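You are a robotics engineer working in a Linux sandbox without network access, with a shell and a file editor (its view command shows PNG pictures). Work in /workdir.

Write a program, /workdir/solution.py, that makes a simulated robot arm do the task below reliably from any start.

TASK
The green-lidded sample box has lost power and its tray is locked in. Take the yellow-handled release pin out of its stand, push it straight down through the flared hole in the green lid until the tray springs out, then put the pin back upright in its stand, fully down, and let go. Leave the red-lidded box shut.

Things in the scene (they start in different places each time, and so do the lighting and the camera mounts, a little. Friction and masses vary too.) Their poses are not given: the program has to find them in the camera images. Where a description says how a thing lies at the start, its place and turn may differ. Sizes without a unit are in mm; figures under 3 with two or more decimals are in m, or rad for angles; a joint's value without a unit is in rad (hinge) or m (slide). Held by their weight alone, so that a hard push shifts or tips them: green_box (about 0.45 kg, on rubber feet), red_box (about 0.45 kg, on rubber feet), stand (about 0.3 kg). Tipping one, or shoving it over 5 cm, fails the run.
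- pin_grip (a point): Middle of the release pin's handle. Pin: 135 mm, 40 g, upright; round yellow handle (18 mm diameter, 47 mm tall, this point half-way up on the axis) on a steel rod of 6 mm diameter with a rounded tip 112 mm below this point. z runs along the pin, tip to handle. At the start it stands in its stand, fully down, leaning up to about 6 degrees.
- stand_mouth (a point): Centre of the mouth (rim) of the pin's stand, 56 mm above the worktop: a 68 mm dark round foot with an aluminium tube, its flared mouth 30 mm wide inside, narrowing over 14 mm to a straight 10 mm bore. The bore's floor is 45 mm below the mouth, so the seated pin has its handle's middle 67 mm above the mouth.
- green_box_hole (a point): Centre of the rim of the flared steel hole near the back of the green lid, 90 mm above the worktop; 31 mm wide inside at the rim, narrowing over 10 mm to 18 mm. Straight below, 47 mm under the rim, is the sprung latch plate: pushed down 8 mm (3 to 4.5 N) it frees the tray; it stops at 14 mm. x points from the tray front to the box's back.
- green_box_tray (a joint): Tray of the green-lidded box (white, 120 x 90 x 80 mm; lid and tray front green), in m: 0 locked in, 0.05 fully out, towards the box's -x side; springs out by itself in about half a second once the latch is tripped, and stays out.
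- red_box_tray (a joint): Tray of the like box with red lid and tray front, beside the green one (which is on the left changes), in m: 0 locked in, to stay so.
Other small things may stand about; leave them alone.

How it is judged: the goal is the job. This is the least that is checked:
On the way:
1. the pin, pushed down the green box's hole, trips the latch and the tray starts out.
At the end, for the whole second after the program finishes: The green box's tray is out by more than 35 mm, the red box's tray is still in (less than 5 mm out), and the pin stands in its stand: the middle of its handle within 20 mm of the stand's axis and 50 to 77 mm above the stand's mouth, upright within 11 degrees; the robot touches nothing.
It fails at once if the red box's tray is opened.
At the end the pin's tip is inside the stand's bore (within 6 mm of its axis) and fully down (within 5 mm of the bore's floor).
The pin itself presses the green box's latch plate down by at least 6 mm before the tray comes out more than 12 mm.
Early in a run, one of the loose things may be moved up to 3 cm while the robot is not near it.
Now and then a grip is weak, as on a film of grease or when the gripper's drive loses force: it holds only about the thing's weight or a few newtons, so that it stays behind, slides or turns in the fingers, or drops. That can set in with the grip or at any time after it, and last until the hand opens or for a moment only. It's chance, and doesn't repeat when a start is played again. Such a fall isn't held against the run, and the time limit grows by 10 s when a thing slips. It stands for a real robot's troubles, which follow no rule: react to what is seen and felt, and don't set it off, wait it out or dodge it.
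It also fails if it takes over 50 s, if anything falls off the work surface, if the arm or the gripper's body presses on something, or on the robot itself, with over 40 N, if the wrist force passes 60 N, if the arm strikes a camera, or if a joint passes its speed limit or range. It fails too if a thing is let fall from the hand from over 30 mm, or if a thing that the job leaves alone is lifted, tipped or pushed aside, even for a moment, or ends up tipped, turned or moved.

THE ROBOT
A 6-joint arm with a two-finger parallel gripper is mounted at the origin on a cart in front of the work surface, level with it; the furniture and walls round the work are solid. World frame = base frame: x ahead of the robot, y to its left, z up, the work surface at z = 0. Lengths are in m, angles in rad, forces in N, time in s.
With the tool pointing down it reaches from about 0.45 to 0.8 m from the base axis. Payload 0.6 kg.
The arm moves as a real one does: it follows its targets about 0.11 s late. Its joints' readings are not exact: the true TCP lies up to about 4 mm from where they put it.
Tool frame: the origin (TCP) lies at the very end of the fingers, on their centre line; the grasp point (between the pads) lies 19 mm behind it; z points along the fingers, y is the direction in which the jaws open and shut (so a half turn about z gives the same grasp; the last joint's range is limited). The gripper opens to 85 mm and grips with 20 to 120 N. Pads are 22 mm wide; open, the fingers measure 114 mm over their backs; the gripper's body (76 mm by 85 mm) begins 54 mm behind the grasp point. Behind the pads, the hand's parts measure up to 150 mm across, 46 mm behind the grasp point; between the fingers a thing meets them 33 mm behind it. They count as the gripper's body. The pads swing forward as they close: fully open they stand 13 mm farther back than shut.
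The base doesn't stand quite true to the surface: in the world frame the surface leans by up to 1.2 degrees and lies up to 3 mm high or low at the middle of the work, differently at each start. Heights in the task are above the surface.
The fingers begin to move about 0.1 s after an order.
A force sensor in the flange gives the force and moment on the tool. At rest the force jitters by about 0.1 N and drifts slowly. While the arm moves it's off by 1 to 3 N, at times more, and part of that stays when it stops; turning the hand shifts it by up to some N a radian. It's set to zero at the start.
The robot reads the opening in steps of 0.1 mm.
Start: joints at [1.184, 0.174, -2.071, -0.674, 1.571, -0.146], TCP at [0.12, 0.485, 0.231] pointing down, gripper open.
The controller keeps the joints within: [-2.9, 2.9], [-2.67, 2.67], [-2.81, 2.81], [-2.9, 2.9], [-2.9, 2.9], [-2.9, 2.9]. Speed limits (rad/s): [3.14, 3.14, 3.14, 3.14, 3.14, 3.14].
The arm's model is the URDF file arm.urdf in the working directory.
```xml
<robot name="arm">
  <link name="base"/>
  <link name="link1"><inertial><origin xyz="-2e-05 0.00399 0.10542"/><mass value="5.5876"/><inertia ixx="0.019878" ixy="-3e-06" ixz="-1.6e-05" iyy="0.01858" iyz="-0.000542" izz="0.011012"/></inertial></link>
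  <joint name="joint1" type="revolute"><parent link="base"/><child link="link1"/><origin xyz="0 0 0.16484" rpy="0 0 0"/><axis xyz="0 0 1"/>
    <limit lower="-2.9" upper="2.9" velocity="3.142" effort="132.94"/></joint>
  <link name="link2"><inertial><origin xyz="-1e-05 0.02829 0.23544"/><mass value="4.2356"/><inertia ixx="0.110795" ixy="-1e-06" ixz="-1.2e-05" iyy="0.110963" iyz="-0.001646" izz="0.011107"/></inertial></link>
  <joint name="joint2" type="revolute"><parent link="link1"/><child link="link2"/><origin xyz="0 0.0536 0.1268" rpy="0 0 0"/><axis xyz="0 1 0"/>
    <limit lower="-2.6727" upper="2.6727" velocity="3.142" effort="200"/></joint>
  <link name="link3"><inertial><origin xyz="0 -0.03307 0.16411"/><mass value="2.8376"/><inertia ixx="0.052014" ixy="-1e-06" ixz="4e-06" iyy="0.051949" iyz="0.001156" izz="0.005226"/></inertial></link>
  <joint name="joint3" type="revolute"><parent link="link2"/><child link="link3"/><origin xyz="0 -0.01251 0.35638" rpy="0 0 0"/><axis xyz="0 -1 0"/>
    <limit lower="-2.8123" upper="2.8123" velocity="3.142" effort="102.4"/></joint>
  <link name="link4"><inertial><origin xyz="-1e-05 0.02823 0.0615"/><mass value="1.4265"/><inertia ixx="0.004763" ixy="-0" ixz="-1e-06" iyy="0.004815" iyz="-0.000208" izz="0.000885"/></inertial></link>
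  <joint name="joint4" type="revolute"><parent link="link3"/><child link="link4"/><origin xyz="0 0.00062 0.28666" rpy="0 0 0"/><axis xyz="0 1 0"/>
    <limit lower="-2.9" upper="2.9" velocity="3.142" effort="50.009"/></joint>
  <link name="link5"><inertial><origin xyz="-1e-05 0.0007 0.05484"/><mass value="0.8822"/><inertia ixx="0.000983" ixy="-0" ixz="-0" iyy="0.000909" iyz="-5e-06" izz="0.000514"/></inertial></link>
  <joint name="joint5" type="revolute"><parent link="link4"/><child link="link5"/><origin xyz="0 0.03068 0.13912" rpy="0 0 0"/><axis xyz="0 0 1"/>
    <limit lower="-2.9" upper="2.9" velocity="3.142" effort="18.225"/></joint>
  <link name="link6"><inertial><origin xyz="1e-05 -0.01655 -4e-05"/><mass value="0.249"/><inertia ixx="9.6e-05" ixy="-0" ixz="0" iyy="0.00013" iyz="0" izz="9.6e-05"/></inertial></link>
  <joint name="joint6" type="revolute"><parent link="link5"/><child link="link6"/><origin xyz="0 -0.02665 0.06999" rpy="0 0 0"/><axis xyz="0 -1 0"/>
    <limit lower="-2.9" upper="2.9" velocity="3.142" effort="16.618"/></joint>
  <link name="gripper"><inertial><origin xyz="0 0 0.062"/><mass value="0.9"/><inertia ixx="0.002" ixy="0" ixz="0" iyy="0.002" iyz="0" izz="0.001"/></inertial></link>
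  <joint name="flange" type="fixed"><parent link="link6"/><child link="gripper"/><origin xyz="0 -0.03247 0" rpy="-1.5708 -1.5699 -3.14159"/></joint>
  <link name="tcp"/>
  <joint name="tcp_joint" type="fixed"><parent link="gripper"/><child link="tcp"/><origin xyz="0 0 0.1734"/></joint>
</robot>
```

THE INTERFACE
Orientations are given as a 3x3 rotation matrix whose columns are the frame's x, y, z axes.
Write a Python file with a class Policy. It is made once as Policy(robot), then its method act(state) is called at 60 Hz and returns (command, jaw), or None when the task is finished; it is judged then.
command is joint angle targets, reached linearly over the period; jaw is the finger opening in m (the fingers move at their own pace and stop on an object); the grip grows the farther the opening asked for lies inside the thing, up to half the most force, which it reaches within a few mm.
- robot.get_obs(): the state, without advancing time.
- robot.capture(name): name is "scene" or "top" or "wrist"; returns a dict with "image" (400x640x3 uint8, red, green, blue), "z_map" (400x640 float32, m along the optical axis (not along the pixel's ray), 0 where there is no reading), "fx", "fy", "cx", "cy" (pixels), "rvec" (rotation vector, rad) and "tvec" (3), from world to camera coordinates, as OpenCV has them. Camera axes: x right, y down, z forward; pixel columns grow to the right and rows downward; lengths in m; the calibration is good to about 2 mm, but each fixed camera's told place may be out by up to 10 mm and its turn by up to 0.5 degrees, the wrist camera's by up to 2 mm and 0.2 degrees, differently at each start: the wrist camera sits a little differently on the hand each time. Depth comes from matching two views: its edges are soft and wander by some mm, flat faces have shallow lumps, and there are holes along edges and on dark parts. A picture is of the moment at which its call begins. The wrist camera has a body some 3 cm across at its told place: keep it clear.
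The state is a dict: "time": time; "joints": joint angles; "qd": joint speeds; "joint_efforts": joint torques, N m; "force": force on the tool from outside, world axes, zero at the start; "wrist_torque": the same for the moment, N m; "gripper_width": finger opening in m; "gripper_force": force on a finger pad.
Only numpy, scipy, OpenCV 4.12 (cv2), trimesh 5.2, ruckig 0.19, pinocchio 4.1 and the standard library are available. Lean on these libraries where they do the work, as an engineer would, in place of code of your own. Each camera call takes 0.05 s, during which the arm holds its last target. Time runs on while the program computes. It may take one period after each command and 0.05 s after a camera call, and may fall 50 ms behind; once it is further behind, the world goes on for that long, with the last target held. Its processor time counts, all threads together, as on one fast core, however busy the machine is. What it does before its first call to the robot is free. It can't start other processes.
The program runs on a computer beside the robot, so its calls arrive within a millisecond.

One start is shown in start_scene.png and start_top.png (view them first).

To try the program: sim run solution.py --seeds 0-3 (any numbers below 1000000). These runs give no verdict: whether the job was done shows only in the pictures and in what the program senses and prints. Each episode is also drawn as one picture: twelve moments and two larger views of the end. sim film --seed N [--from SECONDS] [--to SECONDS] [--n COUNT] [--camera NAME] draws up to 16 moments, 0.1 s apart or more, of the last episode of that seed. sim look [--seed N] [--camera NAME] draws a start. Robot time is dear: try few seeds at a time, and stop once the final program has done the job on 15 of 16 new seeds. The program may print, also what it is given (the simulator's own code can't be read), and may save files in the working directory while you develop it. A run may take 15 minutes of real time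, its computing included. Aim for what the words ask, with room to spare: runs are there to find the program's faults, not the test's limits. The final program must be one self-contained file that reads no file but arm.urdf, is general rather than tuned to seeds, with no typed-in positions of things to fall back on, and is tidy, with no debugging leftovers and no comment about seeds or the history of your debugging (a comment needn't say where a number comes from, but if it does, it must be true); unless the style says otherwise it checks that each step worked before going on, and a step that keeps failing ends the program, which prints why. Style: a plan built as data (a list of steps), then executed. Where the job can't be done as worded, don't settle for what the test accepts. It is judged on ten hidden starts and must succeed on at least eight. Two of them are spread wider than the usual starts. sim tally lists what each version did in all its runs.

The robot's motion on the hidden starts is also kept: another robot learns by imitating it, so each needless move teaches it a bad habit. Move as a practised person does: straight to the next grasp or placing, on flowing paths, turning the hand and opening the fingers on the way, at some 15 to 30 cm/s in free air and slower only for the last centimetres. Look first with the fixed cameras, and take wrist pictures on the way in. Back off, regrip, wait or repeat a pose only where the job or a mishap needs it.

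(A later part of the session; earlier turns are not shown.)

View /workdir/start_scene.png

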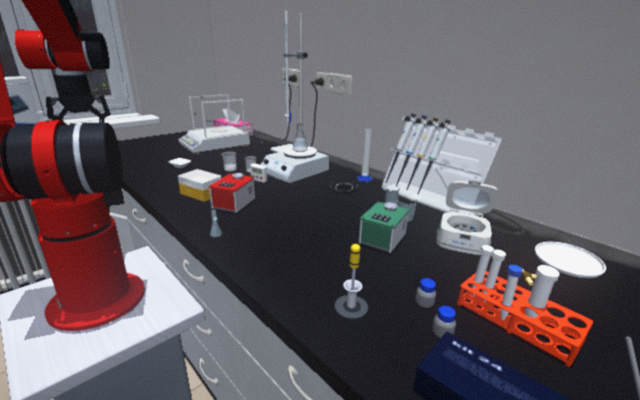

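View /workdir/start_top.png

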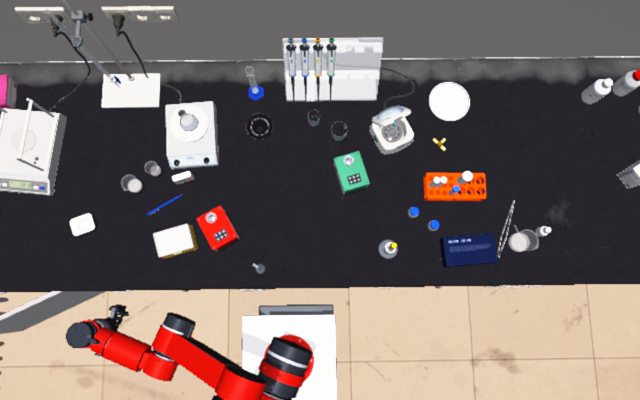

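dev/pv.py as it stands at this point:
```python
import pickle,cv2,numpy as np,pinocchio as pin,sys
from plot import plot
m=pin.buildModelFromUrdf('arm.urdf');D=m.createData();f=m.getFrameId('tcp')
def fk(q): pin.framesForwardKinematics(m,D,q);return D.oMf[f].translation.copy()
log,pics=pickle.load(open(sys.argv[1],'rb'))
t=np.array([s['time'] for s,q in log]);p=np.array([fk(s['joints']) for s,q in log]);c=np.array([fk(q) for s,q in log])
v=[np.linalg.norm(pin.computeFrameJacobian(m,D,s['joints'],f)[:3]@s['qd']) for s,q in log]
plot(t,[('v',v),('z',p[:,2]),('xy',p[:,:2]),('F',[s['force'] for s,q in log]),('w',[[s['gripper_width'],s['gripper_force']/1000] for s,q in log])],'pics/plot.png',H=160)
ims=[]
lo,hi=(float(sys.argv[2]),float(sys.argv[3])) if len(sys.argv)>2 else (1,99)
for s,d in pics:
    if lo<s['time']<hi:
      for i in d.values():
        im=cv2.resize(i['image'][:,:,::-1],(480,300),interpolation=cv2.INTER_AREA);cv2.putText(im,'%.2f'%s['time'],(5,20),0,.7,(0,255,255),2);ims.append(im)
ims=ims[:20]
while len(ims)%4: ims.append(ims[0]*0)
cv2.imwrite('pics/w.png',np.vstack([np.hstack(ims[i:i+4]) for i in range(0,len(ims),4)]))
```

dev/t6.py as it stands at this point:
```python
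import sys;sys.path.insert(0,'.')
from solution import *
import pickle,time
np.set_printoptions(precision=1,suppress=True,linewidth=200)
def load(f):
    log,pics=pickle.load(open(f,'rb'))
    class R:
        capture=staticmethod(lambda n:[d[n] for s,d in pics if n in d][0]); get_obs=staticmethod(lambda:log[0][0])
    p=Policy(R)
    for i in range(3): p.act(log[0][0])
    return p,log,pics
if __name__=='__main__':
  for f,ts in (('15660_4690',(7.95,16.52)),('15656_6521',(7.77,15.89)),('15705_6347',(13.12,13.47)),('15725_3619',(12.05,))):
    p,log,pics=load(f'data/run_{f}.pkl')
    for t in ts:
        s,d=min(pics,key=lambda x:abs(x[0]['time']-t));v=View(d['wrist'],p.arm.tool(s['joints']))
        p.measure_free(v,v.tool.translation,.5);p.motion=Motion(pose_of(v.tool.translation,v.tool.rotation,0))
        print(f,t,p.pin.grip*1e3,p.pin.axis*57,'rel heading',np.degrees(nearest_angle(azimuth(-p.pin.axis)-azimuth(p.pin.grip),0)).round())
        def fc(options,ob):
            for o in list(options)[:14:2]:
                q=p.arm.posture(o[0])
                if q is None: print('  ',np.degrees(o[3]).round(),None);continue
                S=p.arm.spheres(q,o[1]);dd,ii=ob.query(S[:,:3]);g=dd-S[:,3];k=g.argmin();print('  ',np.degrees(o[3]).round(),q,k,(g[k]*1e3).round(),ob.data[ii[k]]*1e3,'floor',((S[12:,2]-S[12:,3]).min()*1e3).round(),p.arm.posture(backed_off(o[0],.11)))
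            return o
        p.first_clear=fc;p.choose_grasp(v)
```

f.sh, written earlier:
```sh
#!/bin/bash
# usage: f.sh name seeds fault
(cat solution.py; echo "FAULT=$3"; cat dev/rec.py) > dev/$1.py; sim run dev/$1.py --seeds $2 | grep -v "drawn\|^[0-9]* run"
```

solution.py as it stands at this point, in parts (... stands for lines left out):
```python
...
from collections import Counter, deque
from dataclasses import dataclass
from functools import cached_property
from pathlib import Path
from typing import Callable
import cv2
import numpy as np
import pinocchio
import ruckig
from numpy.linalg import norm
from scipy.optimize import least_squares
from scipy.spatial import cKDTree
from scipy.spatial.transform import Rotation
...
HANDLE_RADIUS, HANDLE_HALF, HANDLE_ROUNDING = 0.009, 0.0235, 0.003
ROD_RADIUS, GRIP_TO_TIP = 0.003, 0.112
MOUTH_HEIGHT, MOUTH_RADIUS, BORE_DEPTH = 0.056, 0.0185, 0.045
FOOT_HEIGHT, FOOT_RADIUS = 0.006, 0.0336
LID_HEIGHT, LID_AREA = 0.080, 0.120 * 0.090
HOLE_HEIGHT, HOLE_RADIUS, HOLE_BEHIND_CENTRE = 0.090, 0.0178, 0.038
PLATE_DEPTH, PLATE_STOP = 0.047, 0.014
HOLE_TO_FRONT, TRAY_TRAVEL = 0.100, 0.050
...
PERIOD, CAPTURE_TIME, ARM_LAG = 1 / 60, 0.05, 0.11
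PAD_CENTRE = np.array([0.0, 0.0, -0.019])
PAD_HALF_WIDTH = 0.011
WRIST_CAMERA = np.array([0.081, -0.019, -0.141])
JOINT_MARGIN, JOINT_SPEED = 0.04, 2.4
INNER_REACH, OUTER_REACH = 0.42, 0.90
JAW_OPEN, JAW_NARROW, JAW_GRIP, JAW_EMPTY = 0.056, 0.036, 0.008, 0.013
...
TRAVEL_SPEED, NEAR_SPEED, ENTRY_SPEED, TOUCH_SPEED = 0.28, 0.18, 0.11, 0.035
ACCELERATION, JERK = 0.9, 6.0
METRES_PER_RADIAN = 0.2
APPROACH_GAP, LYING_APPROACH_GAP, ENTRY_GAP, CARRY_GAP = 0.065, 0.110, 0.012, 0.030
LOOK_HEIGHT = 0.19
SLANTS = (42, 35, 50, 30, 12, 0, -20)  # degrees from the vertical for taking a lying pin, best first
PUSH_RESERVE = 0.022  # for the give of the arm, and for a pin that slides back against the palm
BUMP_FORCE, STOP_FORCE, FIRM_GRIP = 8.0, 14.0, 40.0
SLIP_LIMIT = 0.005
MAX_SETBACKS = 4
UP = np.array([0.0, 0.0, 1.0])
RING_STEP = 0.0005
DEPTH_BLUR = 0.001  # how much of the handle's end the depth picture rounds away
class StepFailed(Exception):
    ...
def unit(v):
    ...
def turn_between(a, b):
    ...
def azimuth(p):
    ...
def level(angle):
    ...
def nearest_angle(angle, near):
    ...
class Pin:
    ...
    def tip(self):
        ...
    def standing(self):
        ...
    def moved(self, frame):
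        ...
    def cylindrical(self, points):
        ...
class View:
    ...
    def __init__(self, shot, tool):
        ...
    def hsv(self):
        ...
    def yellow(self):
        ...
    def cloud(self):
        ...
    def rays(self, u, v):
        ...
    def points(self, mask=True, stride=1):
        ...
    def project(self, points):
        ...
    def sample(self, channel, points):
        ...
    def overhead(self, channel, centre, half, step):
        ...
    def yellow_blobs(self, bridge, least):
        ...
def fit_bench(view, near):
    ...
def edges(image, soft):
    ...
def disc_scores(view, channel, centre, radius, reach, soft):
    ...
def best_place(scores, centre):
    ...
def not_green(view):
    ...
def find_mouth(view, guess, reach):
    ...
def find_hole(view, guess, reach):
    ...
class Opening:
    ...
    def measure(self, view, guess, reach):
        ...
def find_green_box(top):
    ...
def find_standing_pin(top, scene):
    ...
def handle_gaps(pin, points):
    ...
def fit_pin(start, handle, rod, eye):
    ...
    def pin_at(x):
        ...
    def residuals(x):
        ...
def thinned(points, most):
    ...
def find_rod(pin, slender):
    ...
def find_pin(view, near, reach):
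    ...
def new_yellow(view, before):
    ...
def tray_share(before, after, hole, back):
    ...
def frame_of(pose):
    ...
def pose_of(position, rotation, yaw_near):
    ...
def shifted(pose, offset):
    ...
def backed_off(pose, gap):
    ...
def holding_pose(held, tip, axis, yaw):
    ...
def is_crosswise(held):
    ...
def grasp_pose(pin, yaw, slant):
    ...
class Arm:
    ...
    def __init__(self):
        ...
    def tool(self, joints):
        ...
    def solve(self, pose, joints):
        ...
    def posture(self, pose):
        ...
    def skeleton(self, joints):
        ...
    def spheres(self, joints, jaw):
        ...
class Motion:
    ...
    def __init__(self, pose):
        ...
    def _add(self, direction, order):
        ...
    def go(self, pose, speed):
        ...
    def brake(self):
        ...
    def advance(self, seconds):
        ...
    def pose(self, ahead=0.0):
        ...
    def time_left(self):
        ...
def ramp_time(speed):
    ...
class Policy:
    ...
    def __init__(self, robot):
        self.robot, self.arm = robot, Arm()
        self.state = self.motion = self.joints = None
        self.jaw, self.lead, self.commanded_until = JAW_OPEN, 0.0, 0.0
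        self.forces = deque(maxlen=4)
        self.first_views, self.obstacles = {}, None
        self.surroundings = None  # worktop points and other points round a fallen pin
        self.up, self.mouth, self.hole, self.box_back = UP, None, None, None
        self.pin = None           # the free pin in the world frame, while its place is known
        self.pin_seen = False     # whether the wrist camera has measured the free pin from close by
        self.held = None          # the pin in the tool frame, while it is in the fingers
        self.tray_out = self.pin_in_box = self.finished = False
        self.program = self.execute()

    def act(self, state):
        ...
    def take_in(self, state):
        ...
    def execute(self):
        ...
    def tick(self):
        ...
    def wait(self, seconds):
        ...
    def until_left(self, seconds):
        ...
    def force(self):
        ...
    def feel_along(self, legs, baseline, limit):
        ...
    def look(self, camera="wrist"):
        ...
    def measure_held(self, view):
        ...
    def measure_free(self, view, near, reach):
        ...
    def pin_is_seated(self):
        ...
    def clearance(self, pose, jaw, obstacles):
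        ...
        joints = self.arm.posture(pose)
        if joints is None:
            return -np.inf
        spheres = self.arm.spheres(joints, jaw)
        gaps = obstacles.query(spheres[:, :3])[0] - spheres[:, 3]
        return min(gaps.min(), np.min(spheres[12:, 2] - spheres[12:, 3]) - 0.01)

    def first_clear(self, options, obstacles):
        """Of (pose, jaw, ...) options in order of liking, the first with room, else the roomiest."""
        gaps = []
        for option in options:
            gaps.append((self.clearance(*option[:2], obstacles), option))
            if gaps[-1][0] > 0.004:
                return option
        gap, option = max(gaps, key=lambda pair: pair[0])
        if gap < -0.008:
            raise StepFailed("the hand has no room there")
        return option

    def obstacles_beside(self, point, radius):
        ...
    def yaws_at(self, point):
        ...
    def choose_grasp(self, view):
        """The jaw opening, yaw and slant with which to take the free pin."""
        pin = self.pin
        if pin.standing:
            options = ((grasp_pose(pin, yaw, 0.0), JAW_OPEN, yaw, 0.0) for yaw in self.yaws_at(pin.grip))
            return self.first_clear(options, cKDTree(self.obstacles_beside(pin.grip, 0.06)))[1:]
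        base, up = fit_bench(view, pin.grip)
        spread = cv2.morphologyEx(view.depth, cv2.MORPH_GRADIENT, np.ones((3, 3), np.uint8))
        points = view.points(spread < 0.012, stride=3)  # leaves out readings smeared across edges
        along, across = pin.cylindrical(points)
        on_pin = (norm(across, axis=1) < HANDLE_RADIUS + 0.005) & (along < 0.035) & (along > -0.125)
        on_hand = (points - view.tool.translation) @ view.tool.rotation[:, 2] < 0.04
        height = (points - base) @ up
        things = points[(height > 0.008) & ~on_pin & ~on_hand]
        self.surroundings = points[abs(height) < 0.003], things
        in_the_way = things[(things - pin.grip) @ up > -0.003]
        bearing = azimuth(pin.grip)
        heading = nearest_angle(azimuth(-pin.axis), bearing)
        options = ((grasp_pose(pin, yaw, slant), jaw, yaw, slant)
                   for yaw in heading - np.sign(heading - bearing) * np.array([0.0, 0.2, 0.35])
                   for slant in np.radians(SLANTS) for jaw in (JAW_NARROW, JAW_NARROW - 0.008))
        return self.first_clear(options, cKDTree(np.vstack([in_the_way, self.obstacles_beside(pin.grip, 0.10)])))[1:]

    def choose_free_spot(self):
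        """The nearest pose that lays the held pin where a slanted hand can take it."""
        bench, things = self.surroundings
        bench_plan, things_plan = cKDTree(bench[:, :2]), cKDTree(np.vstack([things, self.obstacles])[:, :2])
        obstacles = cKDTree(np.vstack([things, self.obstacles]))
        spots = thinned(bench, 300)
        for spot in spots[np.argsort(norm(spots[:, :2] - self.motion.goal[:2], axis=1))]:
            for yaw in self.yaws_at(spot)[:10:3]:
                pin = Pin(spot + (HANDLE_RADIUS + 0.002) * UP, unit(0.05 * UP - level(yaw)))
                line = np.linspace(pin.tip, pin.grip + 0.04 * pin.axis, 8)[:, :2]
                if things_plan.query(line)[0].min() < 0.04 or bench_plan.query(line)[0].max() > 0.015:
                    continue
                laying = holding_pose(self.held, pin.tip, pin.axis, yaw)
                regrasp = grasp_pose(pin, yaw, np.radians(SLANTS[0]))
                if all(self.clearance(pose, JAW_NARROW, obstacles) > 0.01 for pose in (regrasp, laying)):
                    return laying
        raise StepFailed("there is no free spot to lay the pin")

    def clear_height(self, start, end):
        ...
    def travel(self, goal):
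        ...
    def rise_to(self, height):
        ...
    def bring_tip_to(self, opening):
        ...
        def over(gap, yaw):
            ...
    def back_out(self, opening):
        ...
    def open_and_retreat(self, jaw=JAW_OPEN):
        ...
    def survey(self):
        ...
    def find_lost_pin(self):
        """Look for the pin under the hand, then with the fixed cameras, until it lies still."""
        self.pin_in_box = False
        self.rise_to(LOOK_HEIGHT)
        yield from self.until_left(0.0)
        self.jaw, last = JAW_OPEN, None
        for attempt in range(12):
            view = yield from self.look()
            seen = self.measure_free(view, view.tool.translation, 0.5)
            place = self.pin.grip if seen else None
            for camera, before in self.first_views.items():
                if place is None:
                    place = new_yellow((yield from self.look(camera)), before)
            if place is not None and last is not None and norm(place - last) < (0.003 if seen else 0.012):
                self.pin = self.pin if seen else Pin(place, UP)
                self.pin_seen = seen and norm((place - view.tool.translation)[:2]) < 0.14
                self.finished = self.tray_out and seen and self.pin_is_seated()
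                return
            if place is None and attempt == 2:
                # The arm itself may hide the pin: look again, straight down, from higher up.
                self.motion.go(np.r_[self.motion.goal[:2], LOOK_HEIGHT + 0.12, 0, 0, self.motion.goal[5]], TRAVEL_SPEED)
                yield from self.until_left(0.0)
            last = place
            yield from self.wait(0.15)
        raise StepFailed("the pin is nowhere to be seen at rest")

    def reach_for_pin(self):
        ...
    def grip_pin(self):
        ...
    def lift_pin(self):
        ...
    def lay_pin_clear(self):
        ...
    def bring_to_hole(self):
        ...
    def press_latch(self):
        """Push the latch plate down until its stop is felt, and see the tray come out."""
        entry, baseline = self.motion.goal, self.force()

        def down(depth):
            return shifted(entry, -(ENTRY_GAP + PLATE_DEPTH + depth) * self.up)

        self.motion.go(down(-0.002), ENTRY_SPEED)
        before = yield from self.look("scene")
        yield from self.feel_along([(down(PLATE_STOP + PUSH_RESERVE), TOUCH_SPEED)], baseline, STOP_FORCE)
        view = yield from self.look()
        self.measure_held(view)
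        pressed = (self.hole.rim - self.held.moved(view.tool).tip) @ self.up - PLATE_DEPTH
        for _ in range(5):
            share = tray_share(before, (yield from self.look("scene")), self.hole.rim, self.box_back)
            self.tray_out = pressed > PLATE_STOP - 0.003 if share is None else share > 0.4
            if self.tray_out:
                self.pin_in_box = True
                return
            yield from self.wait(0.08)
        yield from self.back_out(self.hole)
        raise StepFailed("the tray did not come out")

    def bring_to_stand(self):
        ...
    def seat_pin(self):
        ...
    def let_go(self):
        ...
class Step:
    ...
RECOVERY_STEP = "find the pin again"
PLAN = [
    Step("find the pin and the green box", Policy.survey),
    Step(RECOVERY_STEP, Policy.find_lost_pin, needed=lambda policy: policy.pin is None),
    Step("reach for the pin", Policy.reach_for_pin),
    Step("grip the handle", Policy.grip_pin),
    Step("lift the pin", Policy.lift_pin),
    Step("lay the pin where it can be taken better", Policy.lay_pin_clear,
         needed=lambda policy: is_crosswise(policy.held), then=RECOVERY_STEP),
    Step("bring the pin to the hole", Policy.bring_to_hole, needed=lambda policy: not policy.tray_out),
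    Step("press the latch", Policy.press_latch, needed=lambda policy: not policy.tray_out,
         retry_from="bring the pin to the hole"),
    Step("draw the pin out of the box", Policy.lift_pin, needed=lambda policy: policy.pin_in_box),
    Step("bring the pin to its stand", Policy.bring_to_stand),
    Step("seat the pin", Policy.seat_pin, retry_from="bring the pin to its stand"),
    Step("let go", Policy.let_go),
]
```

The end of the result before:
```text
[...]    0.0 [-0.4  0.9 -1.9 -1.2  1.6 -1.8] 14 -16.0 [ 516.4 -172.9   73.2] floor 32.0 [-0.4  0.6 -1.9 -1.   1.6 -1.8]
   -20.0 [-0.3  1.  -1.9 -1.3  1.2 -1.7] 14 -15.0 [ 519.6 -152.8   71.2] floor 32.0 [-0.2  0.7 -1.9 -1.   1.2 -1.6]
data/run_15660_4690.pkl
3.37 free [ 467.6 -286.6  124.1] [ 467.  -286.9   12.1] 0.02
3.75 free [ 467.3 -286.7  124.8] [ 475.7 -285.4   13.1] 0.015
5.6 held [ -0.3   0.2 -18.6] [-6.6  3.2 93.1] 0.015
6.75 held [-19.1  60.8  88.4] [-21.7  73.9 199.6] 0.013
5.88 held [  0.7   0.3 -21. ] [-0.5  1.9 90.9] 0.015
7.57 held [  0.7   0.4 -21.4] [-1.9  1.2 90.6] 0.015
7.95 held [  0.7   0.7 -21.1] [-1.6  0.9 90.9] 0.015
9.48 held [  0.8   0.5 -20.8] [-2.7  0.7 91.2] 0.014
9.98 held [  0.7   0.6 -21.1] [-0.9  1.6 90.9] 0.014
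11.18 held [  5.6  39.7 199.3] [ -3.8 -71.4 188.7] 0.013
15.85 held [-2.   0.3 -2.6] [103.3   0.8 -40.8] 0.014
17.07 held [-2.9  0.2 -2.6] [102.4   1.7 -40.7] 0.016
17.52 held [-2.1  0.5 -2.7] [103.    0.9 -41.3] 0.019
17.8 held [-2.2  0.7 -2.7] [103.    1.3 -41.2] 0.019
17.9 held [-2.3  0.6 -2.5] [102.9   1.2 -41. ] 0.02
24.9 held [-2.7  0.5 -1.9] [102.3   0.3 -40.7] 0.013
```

```bash
cd /workdir; python - <<'E'
s=open('solution.py').read()
def rep(a,b):
    global s
    assert a in s,a
    s=s.replace(a,b)
rep("""                   for slant in np.radians(SLANTS) for jaw in (JAW_NARROW, JAW_NARROW - 0.008))
""","""                   for slant in np.radians(SLANTS) if self.can_approach(grasp_pose(pin, yaw, slant))
                   for jaw in (JAW_NARROW, JAW_NARROW - 0.008))
""")
rep("""    def first_clear(""","""    def can_approach(self, grasp):
        \"\"\"Whether the arm can come down to a low grasp, and rise from it.\"\"\"
        approach = backed_off(grasp, LYING_APPROACH_GAP)
        poses = approach, shifted(approach, 0.13 * UP), shifted(grasp, 0.22 * UP)
        return all(self.arm.posture(pose) is not None for pose in poses)

    def first_clear(""")
rep("max(gaps, key=lambda pair: pair[0])","max(gaps, key=lambda pair: pair[0], default=(-np.inf, None))")
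rep("""                if all(self.clearance(pose, JAW_NARROW, obstacles) > 0.01 for pose in (regrasp, laying)):
""","""                if all(self.clearance(pose, JAW_NARROW, obstacles) > 0.015 and self.can_approach(pose)
                       for pose in (regrasp, laying)):
""")
rep("self.jaw, last = JAW_OPEN, None","self.jaw, last = max(self.jaw, JAW_NARROW), None")
open('solution.py','w').write(s)
E
mv data/run_* old/; dev/f.sh fc 4,6 "('bring the pin to the hole',.55,.2)"; dev/f.sh fd 8,12 "('bring the pin to its stand',.6,.2)"
```

```text
seed 4: ran (21.18 s, 0.08 s of it while the program computed)
  peaks (forces smoothed over 0.04 s; joint_speed as a share of its limit): {'wrist_N': 16.96, 'joint_speed': 0.55}
  printed:
    0.00 find the pin and the g ; 0.13 reach for the pin ; 4.73 grip the handle ; 5.12 lift the pin [-0.3 -0.1 93.4]; 5.55 bring the pin to the h [-0.1  0.1 93.4]; 6.5 s: 'bring the pin to the hole' failed: the pin slipped out of the fingers.
    6.63 find the pin again ; 7.28 reach for the pin ; 10.88 grip the handle ; 11.13 lift the pin [73.9  2.3 69.6]; 11.57 bring the pin to the h [73.9  2.3 69.6]; 13.13 press the latch [75.9 -0.2 68.2];    tray 0.9944444444444445
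    14.78 draw the pin out of th [77.2  1.8 67.6]; 15.22 bring the pin to its s [75.8 -0.5 68. ]; 17.68 seat the pin [76.  -0.  68.7]; 18.72 let go [76.  -0.  68.7]; Done after 19.8 s: the tray is out and the pin is in its stand.
    data/run_15883_4877.pkl cpu 0.036 weak 4 [5.1] [18.8]
seed 6: ran (29.37 s, 0.11 s of it while the program computed)
  peaks (forces smoothed over 0.04 s; joint_speed as a share of its limit): {'wrist_N': 19.46, 'joint_speed': 0.46}
  printed:
    0.00 find the pin and the g ; 0.13 reach for the pin ; 5.33 grip the handle ; 5.72 lift the pin [-0.2 -0.2 93.4]; 6.15 bring the pin to the h [ 1.4  0.7 93.2]; 7.1 s: 'bring the pin to the hole' failed: the pin slipped out of the fingers.
    7.23 find the pin again ; 7.75 reach for the pin ; 10.80 grip the handle ; 11.05 lift the pin [108.8   0.   -2.6]; 11.48 lay the pin where it c [110.5  -0.2  -4.4]; 14.79 find the pin again ; 15.94 reach for the pin ; 18.64 grip the handle ; 18.89 lift the pin [74.   1.  69.5]; 19.32 bring the pin to the h [75.   0.1 68.6]; 21.12 press the latch [75.3  0.1 68.7];    tray 0.9602649006622517
    22.74 draw the pin out of th [76.   2.1 66.6]; 23.18 bring the pin to its s [75.8 -1.  68. ]; 25.93 seat the pin [75.   0.1 69.3]; 26.96 let go [75.   0.1 69.3]; Done after 28.0 s: the tray is out and the pin is in its stand.
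    data/run_15891_6708.pkl cpu 0.057 weak 6 [5.7] [27.1]
seed 8: ran (30.07 s, 0.05 s of it while the program computed)
  peaks (forces smoothed over 0.04 s; joint_speed as a share of its limit): {'wrist_N': 20.01, 'joint_speed': 0.66}
  printed:
    0.00 find the pin and the g ; 0.13 reach for the pin ; 5.37 grip the handle ; 5.75 lift the pin [-0.3  0.  93.4]; 6.18 bring the pin to the h [ 0.2  0.5 93.2]; 8.82 press the latch [-0.9  0.1 93.2];    tray 0.8297872340425532
    10.40 draw the pin out of th [-0.8 -0.4 93.1]; 10.83 bring the pin to its s [-0.3 -0.3 93. ]; 11.8 s: 'bring the pin to its stand' failed: the pin slipped out of the fingers.
    11.95 find the pin again ; 13.32 reach for the pin ; 16.28 grip the handle ; 16.53 lift the pin [106.1  -1.6  22.1]; 16.97 lay the pin where it c [106.6  -0.   19.8]; 20.42 find the pin again ; 21.57 reach for the pin ; 24.13 grip the handle ; 24.38 lift the pin [73.4  1.1 70.4]; 24.82 bring the pin to its s [74.1  0.2 68.7]; 26.58 seat the pin [74.7  0.2 68.9]; 27.65 let go [74.7  0.2 68.9]; Done after 28.7 s: the tray is out and the pin is in its stand.
    data/run_15950_6535.pkl cpu 0.047 weak 5 [5.7] [27.8]
seed 12: ran (18.03 s, 0.78 s of it while the program computed)
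  peaks (forces smoothed over 0.04 s; joint_speed as a share of its limit): {'wrist_N': 19.01, 'joint_speed': 0.37}
  printed:
    0.00 find the pin and the g ; 0.13 reach for the pin ; 4.58 grip the handle ; 4.97 lift the pin [-0.4 -0.  93.4]; 5.40 bring the pin to the h [ 0.6  0.  93.3]; 6.75 press the latch [-0.2  0.4 93.5];    tray 0.9607843137254902
    8.38 draw the pin out of th [-0.5 -0.1 93.3]; 8.82 bring the pin to its s [ 0.5  0.7 93.4]; 9.8 s: 'bring the pin to its stand' failed: the pin slipped out of the fingers.
    9.97 find the pin again ; 11.35 reach for the pin ; 12.4 s: 'reach for the pin' failed: the wrist camera does not show the pin.
    12.40 find the pin again ; 12.68 reach for the pin ; 15.15 grip the handle ; 15.40 lift the pin [108.5  -2.2  -3.3]; 15.83 lay the pin where it c [109.5  -0.9  -2.6]; 15.8 s: 'lay the pin where it can be taken better' failed: there is no free spot to lay the pin.
    16.12 lay the pin where it c [109.5  -0.9  -2.6]; 16.1 s: 'lay the pin where it can be taken better' failed: there is no free spot to lay the pin.
    16.12 lay the pin where it c [109.5  -0.9  -2.6]; 16.1 s: 'lay the pin where it can be taken better' failed: there is no free spot to lay the pin.
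    16.12 lay the pin where it c [109.5  -0.9  -2.6]; 16.1 s: 'lay the pin where it can be taken better' failed: there is no free spot to lay the pin.
    Stopped: 'lay the pin where it can be taken better' keeps failing.
    data/run_15930_3336.pkl cpu 0.447 weak 3 [5.0] [15.4]
```

```bash
cd /workdir; python dev/pv.py data/run_15930_3336.pkl 10.6 99; ls -t pics | head -8; sim tally | tail -9
```

View /workdir/pics/w.png

```text
w.png
plot.png
film_32_12.png
film_32_8.png
film_30_6.png
film_30_4.png
w2.png
w1.png
version 5, dev/run.py: 6 runs, on seeds 0,4-8; peak wrist force 20 N, highest fall 0 mm, largest shift of a thing to be left alone 0 mm
version 6, dev/fa.py: 1 runs, on seeds 9; peak wrist force 19 N, highest fall 0 mm, largest shift of a thing to be left alone 0 mm
version 7, dev/fb.py: 1 runs, on seeds 10; peak wrist force 17 N, highest fall 6 mm, largest shift of a thing to be left alone 0 mm
version 8, dev/fc.py: 2 runs, on seeds 4,6; peak wrist force 17 N, highest fall 93 mm, largest shift of a thing to be left alone 0 mm
version 9, dev/fc.py: 2 runs, on seeds 4,6; peak wrist force 42 N, highest fall 160 mm, largest shift of a thing to be left alone 0 mm
version 10, dev/fd.py: 2 runs, on seeds 8,11; peak wrist force 20 N, highest fall 214 mm, largest shift of a thing to be left alone 0 mm
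version 11, dev/fc.py: 2 runs, on seeds 4,6; peak wrist force 20 N, highest fall 101 mm, largest shift of a thing to be left alone 0 mm
version 12, dev/fd.py: 2 runs, on seeds 8,12; peak wrist force 20 N, highest fall 105 mm, largest shift of a thing to be left alone 0 mm
The program as it stands hasn't run.
```

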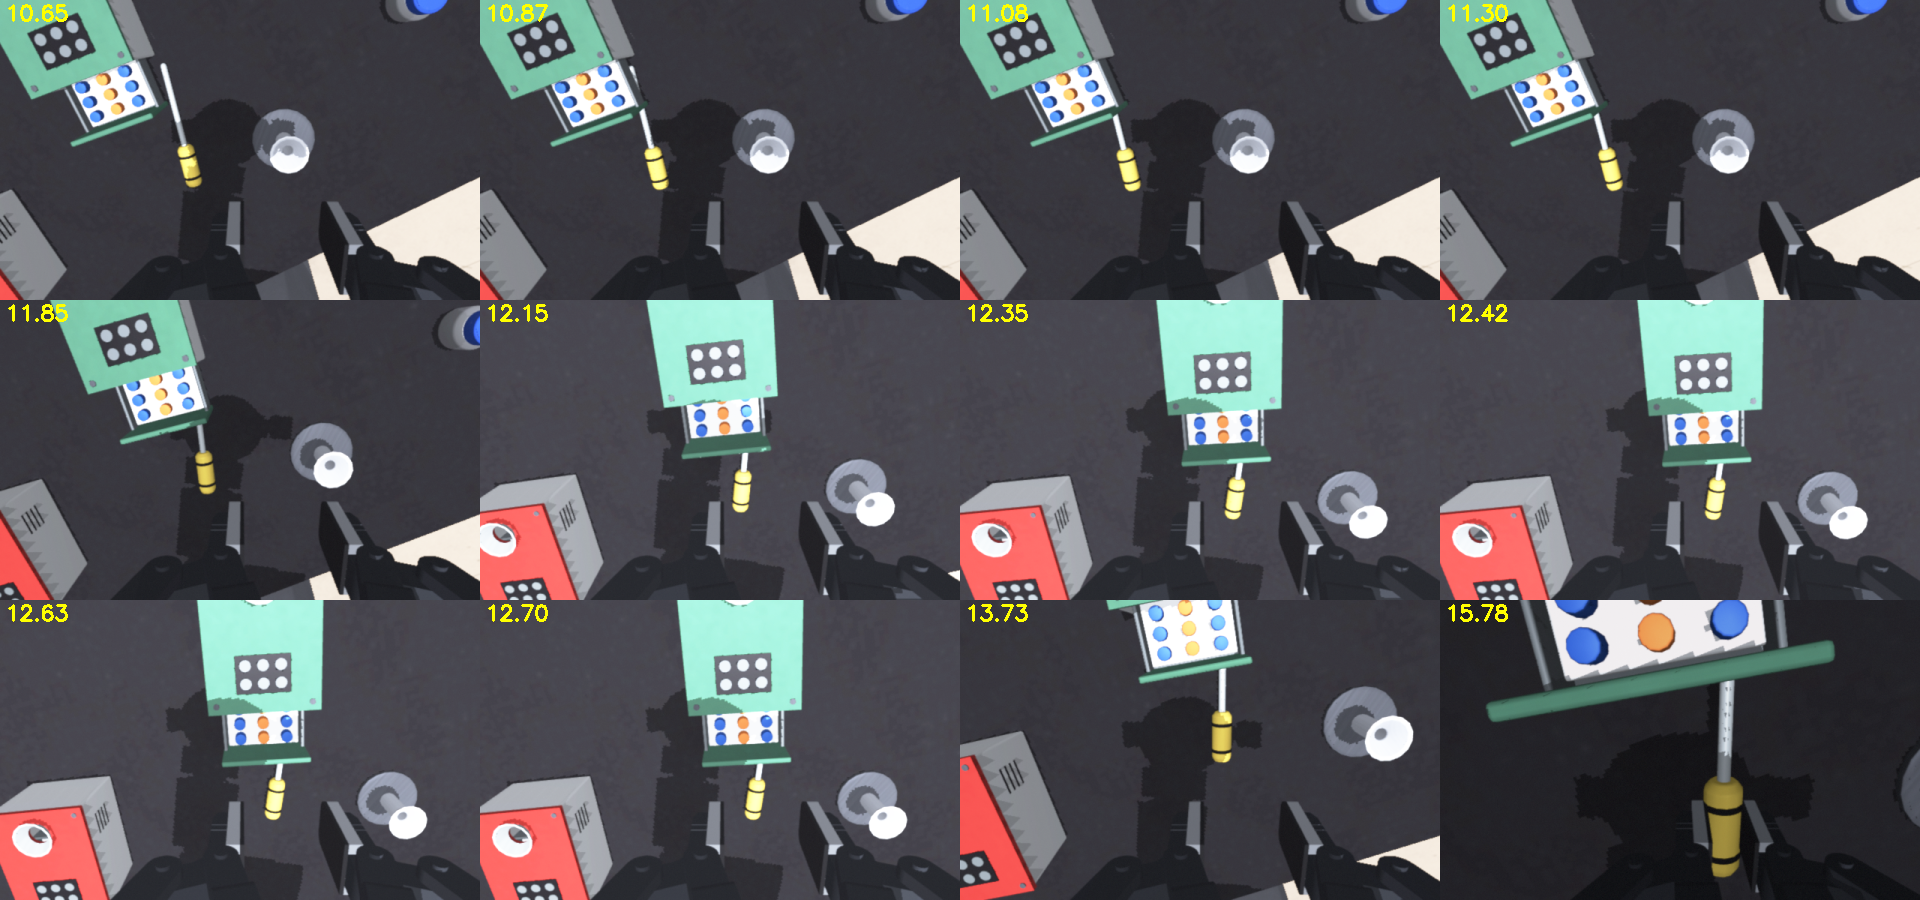

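```bash
cd /workdir; python - <<'E'
s=open('solution.py').read()
def cut(a,b,new):
    global s
    i=s.index(a);j=s.index(b,i);s=s[:i]+new+s[j:]
def rep(a,b):
    global s
    assert a in s,a
    s=s.replace(a,b)
cut("        bench, things = self.surroundings","            for yaw in self.yaws_at(spot)",'''        top = self.first_views["top"]
        base, up = fit_bench(top, self.hole.rim)
        bench = top.points(top.hsv[..., 2] < 80)
        bench = bench[(abs((bench - base) @ up) < 0.012) & (norm((bench - self.motion.goal[:3])[:, :2], axis=1) < 0.4)]
        tray_front = self.hole.rim - (HOLE_TO_FRONT + TRAY_TRAVEL) * self.box_back
        things = np.vstack([self.near_fallen_pin, self.obstacles, self.mouth.rim, tray_front])
        bench_plan, things_plan, obstacles = cKDTree(bench[:, :2]), cKDTree(things[:, :2]), cKDTree(things)
        spots = thinned(bench, 500)
        spots = spots[(things_plan.query(spots[:, :2])[0] > 0.06) & (norm(spots[:, :2], axis=1) > INNER_REACH + 0.03)]
        for spot in spots[np.argsort(norm(spots[:, :2] - self.motion.goal[:2], axis=1))]:
            spot[2] = self.mouth.rim[2] - MOUTH_HEIGHT - (spot - self.mouth.rim)[:2] @ self.up[:2]
''')
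rep("self.yaws_at(spot)[:10:3]","self.yaws_at(spot)[::2]")
rep("< 0.04 or bench_plan.query(line)[0].max() > 0.015","< 0.045 or bench_plan.query(line)[0].max() > 0.006")
cut("        height = (points - base) @ up\n        things","        bearing = azimuth(pin.grip)",'''        things = self.near_fallen_pin = points[((points - base) @ up > 0.008) & ~on_pin & ~on_hand]
        in_the_way = things[(things - pin.grip) @ up > -0.003]
''')
rep("        self.surroundings = None  # worktop points and other points round a fallen pin\n","        self.near_fallen_pin = np.empty((0, 3))\n        self.before_press = None  # a side view of the green box, shut\n")
rep("""        before = yield from self.look("scene")
""","""        if self.before_press is None:
            self.before_press = yield from self.look("scene")
""")
rep("tray_share(before, (yield","tray_share(self.before_press, (yield")
open('solution.py','w').write(s)
E
cat > dev/t7.py <<'E'
from t6 import *
import glob
p,log,pics=load('data/run_15930_3336.pkl')
def V(t):
    s,d=min(pics,key=lambda x:abs(x[0]['time']-t));return View(d['wrist'],p.arm.tool(s['joints']))
v=V(3.3);p.measure_free(v,v.tool.translation,.5)
v=V(12.7);p.measure_free(v,v.tool.translation,.5);p.motion=Motion(pose_of(v.tool.translation,v.tool.rotation,0));print(p.choose_grasp(v))
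v=V(15.78);p.held=find_pin(v,v.tool.translation,.1).moved(v.tool.inverse());p.motion=Motion(pose_of(v.tool.translation,v.tool.rotation,0))
t=time.time();print(p.choose_free_spot()*1e3,p.motion.goal*1e3,time.time()-t)
for f in sorted(glob.glob('old/run_15[12]*')+glob.glob('data/run*')):
    p,log,pics=load(f);k=[i for i,(s,d) in enumerate(pics) if 'scene' in d]
    if len(k)<3 or 'wrist' not in pics[k[1]+1][1]: continue
    W=lambda i:View(pics[i][1]['wrist'],p.arm.tool(pics[i][0]['joints']))
    a,b=W(k[1]-1),W(k[1]+1);h=find_hole(a,p.hole.rim,.06);q=find_pin(b,b.tool.translation,.1)
    if h is not None and q: print(f,((h-q.tip)*1e3-[0,0,47]))
E
python dev/t7.py
```

```text
(0.036, np.float64(-0.3616208925069251), np.float64(0.0))
[  508.1  -284.5     9.6    22.    -36.2 -2608.6] [ 432.5 -126.5   23.3    3.3    7.2 -361.7] 0.05330801010131836
Traceback (most recent call last):
  File "/workdir/dev/t7.py", line 14, in <module>
    a,b=W(k[1]-1),W(k[1]+1);h=find_hole(a,p.hole.rim,.06);q=find_pin(b,b.tool.translation,.1)
        ~^^^^^^^^
  File "/workdir/dev/t7.py", line 13, in <lambda>
    W=lambda i:View(pics[i][1]['wrist'],p.arm.tool(pics[i][0]['joints']))
                    ~~~~~~~~~~^^^^^^^^^
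KeyError: 'wrist'
```

```bash
cd /workdir; sed -i "s/k=\[i for i,(s,d) in enumerate(pics) if 'scene' in d\]/k=[i for i,(s,d) in enumerate(pics) if 'scene' in d and (i<2 or 'wrist' in pics[i-1][1])]/; s/    if len(k)<3 or/    if len(k)<3 or 'wrist' not in pics[k[1]-1][1] or/" dev/t7.py; python dev/t7.py | tail -n +3; sim run solution.py --seeds 100-107 | grep -v drawn
```

```text
data/run_15883_4877.pkl [-2.2 -0.3 17.1]
data/run_15891_6708.pkl [-2.5  0.3 15.5]
data/run_15930_3336.pkl [-5.1  2.1 15.9]
data/run_15950_6535.pkl [-4.2 -1.4 15.2]
old/run_15160_3801.pkl [-4.4 -0.1 15.7]
old/run_15161_5318.pkl [-1.2 -0.7 15.7]
old/run_15163_4390.pkl [-3.9 -2.  16.1]
old/run_15165_6250.pkl [-4.5  0.3 15.4]
old/run_15193_2423.pkl [-4.1 -0.  16.8]
old/run_15205_6056.pkl [-3.9 -1.4 15.2]
seed 100: ran (15.37 s)
  peaks (forces smoothed over 0.04 s; joint_speed as a share of its limit): {'wrist_N': 18.53, 'joint_speed': 0.3}
  printed:
    Done after 14.1 s: the tray is out and the pin is in its stand.
seed 101: ran (13.87 s)
  peaks (forces smoothed over 0.04 s; joint_speed as a share of its limit): {'wrist_N': 19.41, 'joint_speed': 0.47}
  printed:
    Done after 12.6 s: the tray is out and the pin is in its stand.
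seed 102: ran (15.7 s)
  peaks (forces smoothed over 0.04 s; joint_speed as a share of its limit): {'wrist_N': 20.03, 'joint_speed': 0.43}
  printed:
    Done after 14.4 s: the tray is out and the pin is in its stand.
seed 103: ran (13.65 s)
  peaks (forces smoothed over 0.04 s; joint_speed as a share of its limit): {'wrist_N': 21.39, 'joint_speed': 0.28}
  printed:
    Done after 12.3 s: the tray is out and the pin is in its stand.
seed 104: ran (14.57 s)
  peaks (forces smoothed over 0.04 s; joint_speed as a share of its limit): {'wrist_N': 20.52, 'joint_speed': 0.39}
  printed:
    Done after 13.3 s: the tray is out and the pin is in its stand.
seed 105: ran (16.22 s)
  peaks (forces smoothed over 0.04 s; joint_speed as a share of its limit): {'wrist_N': 19.14, 'joint_speed': 0.3}
  printed:
    Done after 14.9 s: the tray is out and the pin is in its stand.
seed 106: ran (13.8 s)
  peaks (forces smoothed over 0.04 s; joint_speed as a share of its limit): {'wrist_N': 19.87, 'joint_speed': 0.42}
  printed:
    Done after 12.5 s: the tray is out and the pin is in its stand.
seed 107: ran (14.12 s)
  peaks (forces smoothed over 0.04 s; joint_speed as a share of its limit): {'wrist_N': 21.35, 'joint_speed': 0.33}
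  printed:
    Done after 12.8 s: the tray is out and the pin is in its stand.
8 run
```

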